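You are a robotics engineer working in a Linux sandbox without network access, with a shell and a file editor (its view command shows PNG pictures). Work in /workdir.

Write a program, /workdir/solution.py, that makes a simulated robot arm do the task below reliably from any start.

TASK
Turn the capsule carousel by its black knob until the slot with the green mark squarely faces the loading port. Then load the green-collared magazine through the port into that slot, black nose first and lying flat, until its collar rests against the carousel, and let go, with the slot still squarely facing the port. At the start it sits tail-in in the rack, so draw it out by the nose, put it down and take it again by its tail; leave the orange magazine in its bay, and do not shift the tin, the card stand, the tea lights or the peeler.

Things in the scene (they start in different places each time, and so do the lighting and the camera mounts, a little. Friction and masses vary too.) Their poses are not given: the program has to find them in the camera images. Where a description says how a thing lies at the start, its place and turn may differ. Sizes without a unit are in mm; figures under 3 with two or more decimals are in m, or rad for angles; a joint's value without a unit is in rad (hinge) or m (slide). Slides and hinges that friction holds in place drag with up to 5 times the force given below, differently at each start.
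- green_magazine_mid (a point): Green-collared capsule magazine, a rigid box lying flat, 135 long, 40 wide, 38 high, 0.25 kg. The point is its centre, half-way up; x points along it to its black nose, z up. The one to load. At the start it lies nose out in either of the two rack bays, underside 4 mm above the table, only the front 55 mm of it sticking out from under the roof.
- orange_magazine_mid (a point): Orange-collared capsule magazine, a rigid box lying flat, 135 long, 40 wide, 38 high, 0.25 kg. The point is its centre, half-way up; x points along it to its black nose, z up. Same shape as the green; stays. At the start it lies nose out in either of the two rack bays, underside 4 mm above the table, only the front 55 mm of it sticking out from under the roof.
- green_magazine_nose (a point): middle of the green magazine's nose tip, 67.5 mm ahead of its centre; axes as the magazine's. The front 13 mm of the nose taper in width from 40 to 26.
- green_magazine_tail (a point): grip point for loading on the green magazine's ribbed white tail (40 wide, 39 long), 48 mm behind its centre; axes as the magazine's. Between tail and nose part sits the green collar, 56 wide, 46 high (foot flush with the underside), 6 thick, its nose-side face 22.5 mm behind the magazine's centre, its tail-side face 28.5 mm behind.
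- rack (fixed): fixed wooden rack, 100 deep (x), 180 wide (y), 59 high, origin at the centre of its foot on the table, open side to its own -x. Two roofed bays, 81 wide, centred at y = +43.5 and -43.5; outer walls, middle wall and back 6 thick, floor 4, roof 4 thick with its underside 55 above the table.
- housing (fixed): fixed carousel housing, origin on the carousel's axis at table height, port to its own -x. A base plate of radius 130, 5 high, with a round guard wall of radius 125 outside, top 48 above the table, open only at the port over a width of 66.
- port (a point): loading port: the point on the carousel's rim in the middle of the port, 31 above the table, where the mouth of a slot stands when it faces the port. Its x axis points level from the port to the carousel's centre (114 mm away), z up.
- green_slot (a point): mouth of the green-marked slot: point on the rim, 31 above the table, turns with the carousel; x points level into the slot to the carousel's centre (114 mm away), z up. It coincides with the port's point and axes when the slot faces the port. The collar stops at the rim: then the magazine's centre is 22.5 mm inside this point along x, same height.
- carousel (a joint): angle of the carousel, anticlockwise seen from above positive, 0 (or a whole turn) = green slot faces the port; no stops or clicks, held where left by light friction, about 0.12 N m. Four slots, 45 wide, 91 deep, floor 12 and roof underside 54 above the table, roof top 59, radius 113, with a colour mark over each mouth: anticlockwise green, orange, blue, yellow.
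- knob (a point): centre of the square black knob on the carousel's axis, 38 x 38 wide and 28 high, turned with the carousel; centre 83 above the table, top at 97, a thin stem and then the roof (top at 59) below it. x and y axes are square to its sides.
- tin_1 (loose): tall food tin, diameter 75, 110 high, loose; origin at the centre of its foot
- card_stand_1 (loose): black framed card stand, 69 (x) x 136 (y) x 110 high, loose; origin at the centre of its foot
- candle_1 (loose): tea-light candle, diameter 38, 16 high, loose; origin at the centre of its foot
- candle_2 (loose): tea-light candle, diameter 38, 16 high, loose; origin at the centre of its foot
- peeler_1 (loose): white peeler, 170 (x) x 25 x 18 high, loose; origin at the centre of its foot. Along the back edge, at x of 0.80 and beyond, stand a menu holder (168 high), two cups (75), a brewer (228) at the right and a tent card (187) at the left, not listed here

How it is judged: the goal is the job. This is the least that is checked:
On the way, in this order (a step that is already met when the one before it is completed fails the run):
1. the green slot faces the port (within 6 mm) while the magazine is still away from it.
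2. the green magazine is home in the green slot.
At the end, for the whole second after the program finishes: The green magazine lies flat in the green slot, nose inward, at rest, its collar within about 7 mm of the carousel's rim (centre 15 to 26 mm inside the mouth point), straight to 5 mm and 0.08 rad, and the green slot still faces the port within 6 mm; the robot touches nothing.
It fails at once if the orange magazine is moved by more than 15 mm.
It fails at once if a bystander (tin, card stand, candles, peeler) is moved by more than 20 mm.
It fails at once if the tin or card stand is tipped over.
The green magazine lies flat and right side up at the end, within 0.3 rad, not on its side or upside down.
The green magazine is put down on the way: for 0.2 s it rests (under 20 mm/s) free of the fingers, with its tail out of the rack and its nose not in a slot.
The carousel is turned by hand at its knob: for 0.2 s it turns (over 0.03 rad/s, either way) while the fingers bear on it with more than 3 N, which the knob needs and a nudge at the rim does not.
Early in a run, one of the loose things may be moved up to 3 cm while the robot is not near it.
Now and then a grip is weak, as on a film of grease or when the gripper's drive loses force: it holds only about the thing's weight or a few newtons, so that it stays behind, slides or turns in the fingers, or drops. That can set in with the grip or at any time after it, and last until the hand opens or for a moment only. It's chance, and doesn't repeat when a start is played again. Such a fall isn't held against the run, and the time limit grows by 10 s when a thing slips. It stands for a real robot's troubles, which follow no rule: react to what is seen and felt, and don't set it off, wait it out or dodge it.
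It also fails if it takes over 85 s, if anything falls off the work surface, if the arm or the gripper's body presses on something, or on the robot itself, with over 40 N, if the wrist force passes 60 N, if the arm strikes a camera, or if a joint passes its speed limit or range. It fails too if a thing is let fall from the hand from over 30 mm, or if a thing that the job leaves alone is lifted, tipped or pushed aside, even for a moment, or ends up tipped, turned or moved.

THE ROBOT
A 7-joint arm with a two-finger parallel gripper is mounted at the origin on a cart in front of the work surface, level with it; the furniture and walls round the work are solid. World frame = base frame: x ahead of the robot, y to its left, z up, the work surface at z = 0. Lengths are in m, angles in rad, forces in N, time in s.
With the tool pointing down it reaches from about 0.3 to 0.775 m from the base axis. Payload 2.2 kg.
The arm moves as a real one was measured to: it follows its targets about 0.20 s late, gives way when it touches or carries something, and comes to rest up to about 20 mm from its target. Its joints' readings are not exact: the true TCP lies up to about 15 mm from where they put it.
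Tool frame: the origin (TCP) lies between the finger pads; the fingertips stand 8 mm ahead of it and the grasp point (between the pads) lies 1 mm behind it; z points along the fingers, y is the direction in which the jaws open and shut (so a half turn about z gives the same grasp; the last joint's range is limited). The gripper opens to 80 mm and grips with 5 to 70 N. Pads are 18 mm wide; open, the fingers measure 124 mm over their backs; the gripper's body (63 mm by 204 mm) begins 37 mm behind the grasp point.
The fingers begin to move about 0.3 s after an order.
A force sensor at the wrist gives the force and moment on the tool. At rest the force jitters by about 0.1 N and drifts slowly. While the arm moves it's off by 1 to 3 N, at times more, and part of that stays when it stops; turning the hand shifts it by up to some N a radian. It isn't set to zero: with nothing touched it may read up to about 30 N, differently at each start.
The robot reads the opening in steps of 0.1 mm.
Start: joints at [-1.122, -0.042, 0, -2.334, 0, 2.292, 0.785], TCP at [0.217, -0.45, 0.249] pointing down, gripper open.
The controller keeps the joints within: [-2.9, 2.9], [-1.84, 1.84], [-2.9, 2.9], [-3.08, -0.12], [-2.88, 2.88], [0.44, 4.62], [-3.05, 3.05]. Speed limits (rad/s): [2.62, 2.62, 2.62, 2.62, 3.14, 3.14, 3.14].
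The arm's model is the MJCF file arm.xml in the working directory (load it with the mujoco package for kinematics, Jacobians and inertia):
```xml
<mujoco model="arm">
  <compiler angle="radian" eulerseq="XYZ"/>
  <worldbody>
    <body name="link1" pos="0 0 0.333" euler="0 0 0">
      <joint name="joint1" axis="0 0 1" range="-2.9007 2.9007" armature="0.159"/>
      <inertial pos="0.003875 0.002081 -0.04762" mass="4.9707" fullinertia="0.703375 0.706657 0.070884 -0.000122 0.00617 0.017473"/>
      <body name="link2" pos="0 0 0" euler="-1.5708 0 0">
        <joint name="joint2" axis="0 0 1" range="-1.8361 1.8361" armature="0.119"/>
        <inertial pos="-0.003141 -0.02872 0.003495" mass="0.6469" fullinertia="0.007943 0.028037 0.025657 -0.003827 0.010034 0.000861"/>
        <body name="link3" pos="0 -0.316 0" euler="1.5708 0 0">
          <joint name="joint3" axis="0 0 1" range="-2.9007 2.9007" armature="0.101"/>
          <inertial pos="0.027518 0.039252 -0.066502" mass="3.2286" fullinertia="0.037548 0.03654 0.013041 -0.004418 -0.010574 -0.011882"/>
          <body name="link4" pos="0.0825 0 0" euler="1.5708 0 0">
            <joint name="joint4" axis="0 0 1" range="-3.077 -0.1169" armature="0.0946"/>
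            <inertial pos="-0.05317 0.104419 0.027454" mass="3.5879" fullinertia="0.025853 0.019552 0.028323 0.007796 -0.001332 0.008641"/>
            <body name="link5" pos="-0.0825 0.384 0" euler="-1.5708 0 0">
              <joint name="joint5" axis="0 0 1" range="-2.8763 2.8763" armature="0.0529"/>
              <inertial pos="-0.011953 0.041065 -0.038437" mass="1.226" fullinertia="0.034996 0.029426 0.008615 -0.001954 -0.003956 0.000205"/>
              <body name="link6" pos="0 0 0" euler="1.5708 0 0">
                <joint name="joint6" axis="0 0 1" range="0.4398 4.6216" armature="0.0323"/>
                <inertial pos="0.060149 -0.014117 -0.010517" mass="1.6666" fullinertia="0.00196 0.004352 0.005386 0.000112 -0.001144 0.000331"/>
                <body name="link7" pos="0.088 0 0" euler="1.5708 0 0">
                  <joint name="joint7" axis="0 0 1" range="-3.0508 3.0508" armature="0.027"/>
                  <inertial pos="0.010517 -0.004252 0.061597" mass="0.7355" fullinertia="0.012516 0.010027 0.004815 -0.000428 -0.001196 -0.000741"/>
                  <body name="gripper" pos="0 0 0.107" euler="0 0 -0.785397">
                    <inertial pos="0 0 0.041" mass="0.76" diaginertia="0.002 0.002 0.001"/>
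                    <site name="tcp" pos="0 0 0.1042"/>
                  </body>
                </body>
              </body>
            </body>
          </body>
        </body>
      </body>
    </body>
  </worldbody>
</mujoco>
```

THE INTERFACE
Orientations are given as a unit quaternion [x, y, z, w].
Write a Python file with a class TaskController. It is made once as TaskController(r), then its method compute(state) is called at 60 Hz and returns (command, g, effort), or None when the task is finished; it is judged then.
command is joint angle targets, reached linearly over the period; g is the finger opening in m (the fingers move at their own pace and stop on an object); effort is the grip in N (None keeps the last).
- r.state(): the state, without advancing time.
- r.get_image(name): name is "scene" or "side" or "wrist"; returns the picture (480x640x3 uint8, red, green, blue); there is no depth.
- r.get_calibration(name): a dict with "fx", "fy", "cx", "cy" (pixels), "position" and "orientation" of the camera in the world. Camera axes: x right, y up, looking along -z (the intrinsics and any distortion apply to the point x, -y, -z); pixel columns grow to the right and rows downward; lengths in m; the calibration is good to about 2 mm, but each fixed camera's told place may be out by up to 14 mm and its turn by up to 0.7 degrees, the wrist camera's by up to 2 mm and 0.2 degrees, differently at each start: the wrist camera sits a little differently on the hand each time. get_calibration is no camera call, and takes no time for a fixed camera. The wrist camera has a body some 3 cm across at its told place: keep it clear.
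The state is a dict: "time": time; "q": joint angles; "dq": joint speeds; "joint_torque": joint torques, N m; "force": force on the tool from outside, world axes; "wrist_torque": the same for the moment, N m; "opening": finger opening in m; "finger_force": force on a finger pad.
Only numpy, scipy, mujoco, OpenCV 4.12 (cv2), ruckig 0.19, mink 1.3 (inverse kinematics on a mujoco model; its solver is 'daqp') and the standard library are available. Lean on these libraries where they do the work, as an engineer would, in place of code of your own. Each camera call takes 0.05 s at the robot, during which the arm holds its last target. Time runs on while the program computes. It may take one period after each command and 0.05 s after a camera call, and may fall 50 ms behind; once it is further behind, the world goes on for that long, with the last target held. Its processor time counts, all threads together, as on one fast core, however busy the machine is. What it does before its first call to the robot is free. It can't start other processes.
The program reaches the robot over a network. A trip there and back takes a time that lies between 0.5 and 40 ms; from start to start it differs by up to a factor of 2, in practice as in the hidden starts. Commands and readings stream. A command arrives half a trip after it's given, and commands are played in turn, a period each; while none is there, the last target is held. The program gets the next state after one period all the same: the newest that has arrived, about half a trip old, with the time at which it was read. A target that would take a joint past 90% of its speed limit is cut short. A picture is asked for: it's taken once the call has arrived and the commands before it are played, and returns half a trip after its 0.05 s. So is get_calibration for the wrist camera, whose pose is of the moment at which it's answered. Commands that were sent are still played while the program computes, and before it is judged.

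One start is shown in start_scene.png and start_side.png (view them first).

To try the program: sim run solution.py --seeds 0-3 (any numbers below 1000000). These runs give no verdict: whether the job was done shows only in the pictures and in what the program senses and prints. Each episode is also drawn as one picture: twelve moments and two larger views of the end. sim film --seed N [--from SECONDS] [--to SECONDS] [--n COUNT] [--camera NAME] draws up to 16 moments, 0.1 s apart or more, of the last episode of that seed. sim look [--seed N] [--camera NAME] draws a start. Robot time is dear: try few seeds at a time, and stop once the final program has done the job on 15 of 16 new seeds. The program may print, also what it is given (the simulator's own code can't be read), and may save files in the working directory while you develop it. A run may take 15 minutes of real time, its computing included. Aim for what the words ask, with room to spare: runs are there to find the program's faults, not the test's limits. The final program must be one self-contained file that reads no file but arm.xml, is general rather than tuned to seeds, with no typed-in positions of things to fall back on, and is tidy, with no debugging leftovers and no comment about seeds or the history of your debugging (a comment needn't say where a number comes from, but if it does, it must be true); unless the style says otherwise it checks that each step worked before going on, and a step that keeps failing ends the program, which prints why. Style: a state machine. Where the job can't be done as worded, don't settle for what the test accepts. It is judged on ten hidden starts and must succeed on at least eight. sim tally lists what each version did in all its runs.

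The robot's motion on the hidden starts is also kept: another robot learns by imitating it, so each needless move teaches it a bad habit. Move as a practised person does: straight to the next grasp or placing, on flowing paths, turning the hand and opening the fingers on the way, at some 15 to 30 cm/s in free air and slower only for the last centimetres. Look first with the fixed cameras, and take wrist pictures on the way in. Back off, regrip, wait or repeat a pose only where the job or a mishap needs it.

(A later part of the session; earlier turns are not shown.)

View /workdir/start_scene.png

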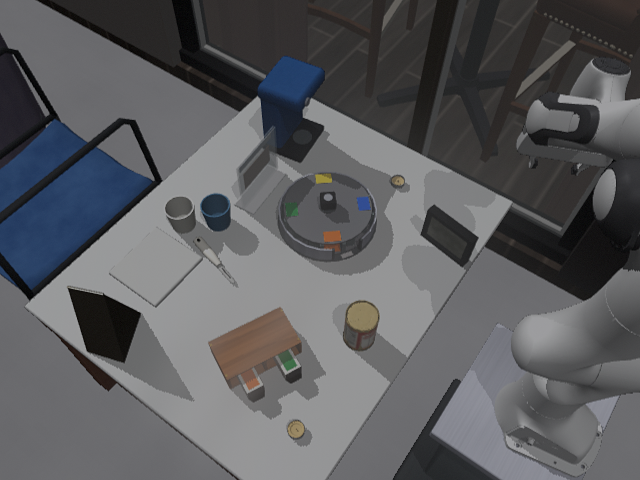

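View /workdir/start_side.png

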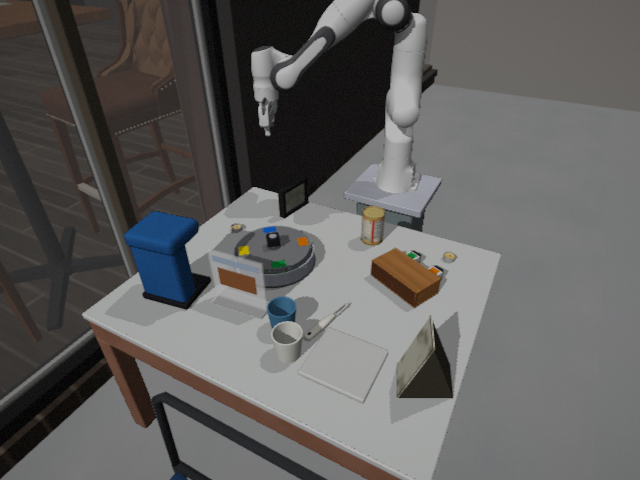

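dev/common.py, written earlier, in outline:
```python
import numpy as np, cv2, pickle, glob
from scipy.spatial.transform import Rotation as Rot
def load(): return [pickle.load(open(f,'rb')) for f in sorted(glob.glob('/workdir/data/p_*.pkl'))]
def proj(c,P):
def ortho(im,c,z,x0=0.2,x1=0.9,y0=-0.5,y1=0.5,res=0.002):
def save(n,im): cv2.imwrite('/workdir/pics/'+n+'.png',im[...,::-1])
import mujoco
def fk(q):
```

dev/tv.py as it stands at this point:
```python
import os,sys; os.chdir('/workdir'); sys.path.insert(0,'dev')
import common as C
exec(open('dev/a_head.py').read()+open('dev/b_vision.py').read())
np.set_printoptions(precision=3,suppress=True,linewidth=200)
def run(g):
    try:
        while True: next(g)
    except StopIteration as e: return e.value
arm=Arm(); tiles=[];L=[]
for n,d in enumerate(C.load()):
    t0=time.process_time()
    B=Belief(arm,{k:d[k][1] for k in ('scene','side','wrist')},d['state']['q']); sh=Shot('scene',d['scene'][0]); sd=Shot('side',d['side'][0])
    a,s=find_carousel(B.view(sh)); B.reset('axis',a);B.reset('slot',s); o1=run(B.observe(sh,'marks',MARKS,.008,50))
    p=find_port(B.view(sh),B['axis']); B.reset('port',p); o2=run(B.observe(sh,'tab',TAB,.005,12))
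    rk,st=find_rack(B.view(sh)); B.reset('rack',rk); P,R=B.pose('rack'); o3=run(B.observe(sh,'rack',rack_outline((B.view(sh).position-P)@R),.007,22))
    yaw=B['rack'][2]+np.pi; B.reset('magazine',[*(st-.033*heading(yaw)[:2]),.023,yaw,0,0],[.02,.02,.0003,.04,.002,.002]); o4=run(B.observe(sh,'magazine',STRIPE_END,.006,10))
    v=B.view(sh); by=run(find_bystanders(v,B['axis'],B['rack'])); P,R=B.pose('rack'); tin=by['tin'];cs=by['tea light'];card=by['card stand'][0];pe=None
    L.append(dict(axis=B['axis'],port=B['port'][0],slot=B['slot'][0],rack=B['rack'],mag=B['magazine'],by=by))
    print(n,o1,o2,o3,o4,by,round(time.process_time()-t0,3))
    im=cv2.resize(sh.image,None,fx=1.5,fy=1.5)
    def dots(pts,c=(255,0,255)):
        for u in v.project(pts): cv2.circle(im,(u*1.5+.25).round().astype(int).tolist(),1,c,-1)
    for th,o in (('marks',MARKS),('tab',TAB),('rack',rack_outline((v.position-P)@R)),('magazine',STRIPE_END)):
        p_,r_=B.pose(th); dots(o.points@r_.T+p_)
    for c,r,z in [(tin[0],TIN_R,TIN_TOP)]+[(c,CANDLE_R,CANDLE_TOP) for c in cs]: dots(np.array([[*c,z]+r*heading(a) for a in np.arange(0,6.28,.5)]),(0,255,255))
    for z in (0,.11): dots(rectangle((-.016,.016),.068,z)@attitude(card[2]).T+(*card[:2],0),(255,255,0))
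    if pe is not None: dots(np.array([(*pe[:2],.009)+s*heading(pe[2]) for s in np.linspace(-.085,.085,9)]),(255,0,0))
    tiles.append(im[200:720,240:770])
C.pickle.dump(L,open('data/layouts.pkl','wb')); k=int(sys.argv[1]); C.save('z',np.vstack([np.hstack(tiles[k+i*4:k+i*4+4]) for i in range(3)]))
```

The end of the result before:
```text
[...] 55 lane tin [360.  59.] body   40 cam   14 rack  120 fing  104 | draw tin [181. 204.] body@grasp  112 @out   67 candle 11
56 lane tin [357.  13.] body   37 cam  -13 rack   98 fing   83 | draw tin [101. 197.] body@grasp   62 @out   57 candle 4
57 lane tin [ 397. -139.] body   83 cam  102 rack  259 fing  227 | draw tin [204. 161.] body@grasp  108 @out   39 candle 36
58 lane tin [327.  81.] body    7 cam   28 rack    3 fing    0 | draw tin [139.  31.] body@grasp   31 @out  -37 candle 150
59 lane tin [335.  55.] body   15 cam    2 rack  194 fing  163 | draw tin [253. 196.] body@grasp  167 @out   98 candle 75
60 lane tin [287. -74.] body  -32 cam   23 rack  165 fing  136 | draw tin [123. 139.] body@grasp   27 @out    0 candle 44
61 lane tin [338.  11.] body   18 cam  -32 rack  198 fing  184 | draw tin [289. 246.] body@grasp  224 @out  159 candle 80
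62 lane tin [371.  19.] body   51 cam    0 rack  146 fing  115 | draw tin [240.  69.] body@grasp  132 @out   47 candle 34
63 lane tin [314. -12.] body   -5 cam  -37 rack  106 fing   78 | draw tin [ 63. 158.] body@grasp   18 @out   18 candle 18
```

```bash
cd /workdir/dev; cat > fr.py <<'E'
import sys
from common import *
from common import _m as m,_d as d
np.set_printoptions(precision=3,suppress=True,linewidth=170)
def fit(S):
    t=np.array([l['time'] for l in S]); q=np.array([l['q'] for l in S]); dq=np.array([l['dq'] for l in S]);tau=np.array([l['joint_torque'] for l in S])
    ddq=np.gradient(dq,t,axis=0); good=np.gradient(t)<.02
    Y=[];Jz=[]
    for a,b,c,u in zip(q,dq,ddq,tau):
        d.qpos[:]=a; d.qvel[:]=b; d.qacc[:]=c; mujoco.mj_inverse(m,d); Y.append(u-d.qfrc_inverse); J=np.zeros((6,7)); mujoco.mj_jacSite(m,d,J[:3],J[3:],0); Jz.append(J[2]*9.81)
    Y=np.array(Y);Jz=np.array(Jz)
    for k in range(7):
        ok=(abs(dq[:,k])>.015)&good
        if ok.sum()<20: continue
        A=np.c_[np.sign(dq[:,k]),dq[:,k],Jz[:,k] if k in(1,3,5) else np.ones(len(t))][ok]; x=np.linalg.lstsq(A,Y[ok,k],rcond=None)[0]; print(k+1,ok.sum(),x,(A@x-Y[ok,k]).std().round(3),Jz[:,k].mean().round(2))
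if __name__=='__main__':
    log,pics=pickle.load(open('../data/survey.pkl','rb')); fit([l[0] for l in log])
E
python fr.py
```

```text
1 415 [0.855 0.297 0.112] 0.155 0.0
2 513 [1.102 0.186 0.389] 0.154 -5.6
3 30 [ 0.753 -0.144  0.163] 0.08 0.0
4 459 [0.832 0.109 0.35 ] 0.086 3.95
6 331 [ 0.615 -0.078  0.494] 0.056 0.83
7 571 [ 0.377  0.023 -0.011] 0.067 0.0
```

```bash
cd /workdir/dev; cat > d_servo.py <<'E'
# ------------------------------------------------------------------ moving

class Servo:
    """Joint targets that make the arm follow a reference.

    The arm acts as springs and dampers in the joints and at the flange, with dry friction in the
    joints, DELAY after a target is sent. The targets are set off from the reference by what it
    takes to stretch these springs to the torque needed; feedback takes up the rest."""

    DELAY = 0.115
    JOINT_SPRING = np.diag([40.0, 30, 50, 25, 35, 25, 10])
    JOINT_DAMPER = np.diag([5.5, 7.3, 6.0, 6.0, 3.0, 2.6, 1.36])
    FLANGE_SPRING = np.diag([400.0] * 3 + [15.0] * 3)
    FLANGE_DAMPER = np.diag([37.0] * 3 + [2.0] * 3)
    FRICTION = np.array([0.9, 1.1, 0.78, 0.85, 0.6, 0.6, 0.37])
    HAND_WEIGHT = 0.37 * 9.81  # carried by the springs
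    FLANGE = 0.1042

    def __init__(self, arm, q):
        self.arm = arm
        self.past = deque([(-1.0, q)], maxlen=40)
        self.speed, self.acceleration = np.zeros(7), np.zeros(7)
        self.rubbing, self.integral, self.error = np.zeros(7), np.zeros(7), np.zeros(7)
        self.load, self.stiff = 0.0, True

    def follow(self, moment, q):
        """Takes the reference for a moment, a period after the last."""
        speed = (q - self.past[-1][1]) / DT
        self.acceleration += 0.5 * ((speed - self.speed) / DT - self.acceleration)
        self.speed = speed
        self.past.append((moment + self.DELAY, q))

    def command(self, state):
        times, qs = map(np.array, zip(*self.past))
        self.error = np.array([np.interp(state["time"], times, column) for column in qs.T]) - state["q"]
        q = qs[-1]
        p, r = self.arm.pose(q)
        lift = self.arm.jacobian(p)[2] * (self.HAND_WEIGHT + self.load)
        jac = self.arm.jacobian(p - self.FLANGE * r[:, 2])
        spring = self.JOINT_SPRING + jac.T @ self.FLANGE_SPRING @ jac
        damper = self.JOINT_DAMPER + jac.T @ self.FLANGE_DAMPER @ jac
        way = np.tanh((self.speed + 0.06 * self.acceleration + P[0] * self.error) / P[1])
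        self.rubbing += P[2] * (P[3] * self.FRICTION * way - self.rubbing)
        if self.stiff:
            self.integral += P[4] * DT * spring @ np.clip(self.error, -0.01, 0.01)
            self.integral = np.clip(self.integral, -1.5 * self.FRICTION, 1.5 * self.FRICTION)
        torque = (self.arm.torque(q, self.speed, self.acceleration) + damper @ self.speed
                  + lift + self.rubbing + self.integral)
        return q + np.linalg.solve(spring, torque) + P[5] * self.error


E
cat > ts.py <<'E'
import os,sys; os.chdir('/workdir'); sys.path.insert(0,'dev')
import common as C
exec(open('dev/a_head.py').read()+open('dev/d_servo.py').read())
np.set_printoptions(precision=2,suppress=True,linewidth=200)
arm=Arm()
def tool(x): return attitude(x[3],x[4])*(1,-1,-1)
W=[([.6,-.1,.16,0,0],2.2),([.6,-.1,.085,0,0],1),([.6,-.1,.085,0,0],.5),([.6,-.1,.085,2,0],2),([.5,.3,.15,0,0],2.2),([.5,.3,.03,0,0],1.2),([.5,.3,.03,0,0],.5),([.41,.3,.033,0,0],1.2),([.53,-.02,.03,2.3,0],2.5),([.53,-.02,.03,2.3,0],.5),([.47,.04,.028,2.3,-.3],1.2),([.47,.04,.028,2.3,-.3],.5),([.48,.03,.042,2.3,-.3],.7),([.55,-.045,.042,2.3,-.3],2),([.55,-.045,.042,2.3,-.3],1)]
def sim(fs,delay,show=False,seed=0):
    rng=np.random.default_rng(seed)
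    m=mujoco.MjModel.from_xml_path('arm.xml'); m.opt.timestep=1/600; m.opt.gravity[:]=0; d=mujoco.MjData(m)
    m.dof_frictionloss[:]=Servo.FRICTION*fs*rng.uniform(.88,1.12,7); m.dof_solimp[:,:2]=.999; m.dof_solref[:,0]=.004; m.dof_damping[:]=.1
    q=np.array([-1.122,-0.042,0,-2.334,0,2.292,0.785]); d.qpos[:]=q; S=Servo(arm,q); x=np.array([*arm.pose(q)[0],-1.1216,0]); cmd=[q]*20; out=[];X=[];t=0; J=np.zeros((6,7))
    for g,T in W:
        x0=x
        for i in range(1,int(T*60)+1):
            u=i/int(T*60); x=x0+(np.array(g)-x0)*u**3*(10-15*u+6*u*u); q=arm.solve(x[:3],tool(x),q); X.append(x)
            S.follow(t,q); c=S.command(dict(time=t,q=d.qpos+rng.normal(0,1e-5,7))); cmd.append(c)
            p,r=arm.pose(d.qpos); p0,r0=arm.pose(d.qpos+S.error); out.append(np.r_[t,(p-p0)*1e3,cv2.Rodrigues(r@r0.T)[0].ravel()*115,c-q])
            for k in range(10):
                f=len(cmd)-1-delay*60+k/10; j=int(f); qc=cmd[j]+(f-j)*(cmd[j+1]-cmd[j])
                mujoco.mj_step1(m,d); mujoco.mj_jac(m,d,J[:3],J[3:],d.xpos[-1],m.nbody-1)
                d.qfrc_applied[:]=(S.JOINT_SPRING+J.T@S.FLANGE_SPRING@J)@(qc-d.qpos)-(S.JOINT_DAMPER+J.T@S.FLANGE_DAMPER@J)@d.qvel-J[2]*4.1
                mujoco.mj_step2(m,d)
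            t+=DT
    o=np.array(out)
    if show: C.plot('z',o[:,0],[('pos',o[:,1:4]),('rot*115',o[:,4:7]),('c-q',o[:,7:]),('x',np.array(X)[:,:3])])
    sl=np.linalg.norm(np.gradient(np.array(X)*[1,1,1,.1,.1],axis=0),axis=1)*60<.06
    return np.array([np.sqrt((o[sl,1:4]**2).sum(1).mean()),np.sqrt((o[sl,4:7]**2).sum(1).mean()),abs(o[-150:,3]).max(),abs(np.diff(o[:,7:],axis=0)).mean()*1e3])
if __name__=='__main__':
  for P in ([0,.01,.5,.9,1.5,0],[2,.01,.5,.9,1.5,0],[2,.01,.5,.9,1.5,.3],[2,.01,.5,.9,3,.5],[2,.02,.5,.9,1.5,.3],[4,.02,.5,.9,1.5,.3],[1,.01,.5,.9,1.5,.3],[2,.01,.5,.75,1.5,.3],[2,.01,.5,.9,.7,.3],[1,.005,.5,.9,1.5,.6],[2,.01,.25,.9,1.5,.3]):
    print(P,*[sim(fs,dl) for fs,dl in ((1,.115),(.75,.125),(1.3,.105))])
  P=[2,.01,.5,.9,1.5,.3]; sim(1,.115,True)
E
python ts.py
```

View /workdir/pics/z.png

```text
[0, 0.01, 0.5, 0.9, 1.5, 0] [0.93 0.46 0.6  1.01] [1.5  0.73 1.48 1.01] [2.52 0.97 2.95 1.02]
[2, 0.01, 0.5, 0.9, 1.5, 0] [0.95 0.38 0.52 1.01] [1.26 0.62 1.24 1.04] [1.98 0.65 2.68 0.97]
[2, 0.01, 0.5, 0.9, 1.5, 0.3] [0.98 0.3  0.35 1.02] [1.06 0.5  1.12 1.06] [1.71 0.56 2.16 0.98]
[2, 0.01, 0.5, 0.9, 3, 0.5] [0.97 0.24 0.11 1.04] [1.19 0.45 0.84 1.08] [1.46 0.41 1.42 1.03]
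[2, 0.02, 0.5, 0.9, 1.5, 0.3] [1.23 0.39 0.66 0.98] [1.14 0.55 1.2  1.01] [1.98 0.65 2.49 0.95]
[4, 0.02, 0.5, 0.9, 1.5, 0.3] [1.16 0.35 0.66 0.99] [1.07 0.51 0.86 1.03] [1.75 0.58 2.43 0.93]
[1, 0.01, 0.5, 0.9, 1.5, 0.3] [0.97 0.32 0.33 1.02] [1.13 0.53 1.18 1.04] [1.85 0.63 2.22 1.  ]
[2, 0.01, 0.5, 0.75, 1.5, 0.3] [1.09 0.37 1.28 0.95] [1.01 0.5  0.29 0.98] [1.95 0.64 3.09 0.92]
[2, 0.01, 0.5, 0.9, 0.7, 0.3] [0.95 0.32 0.36 1.01] [1.03 0.33 0.95 1.04] [1.89 0.67 1.99 0.97]
[1, 0.005, 0.5, 0.9, 1.5, 0.6] [0.88 0.23 0.28 1.06] [1.03 0.42 0.77 1.09] [1.5  0.5  1.77 1.05]
[2, 0.01, 0.25, 0.9, 1.5, 0.3] [0.89 0.3  0.29 0.98] [1.18 0.51 1.21 1.02] [1.68 0.56 2.13 0.94]
```

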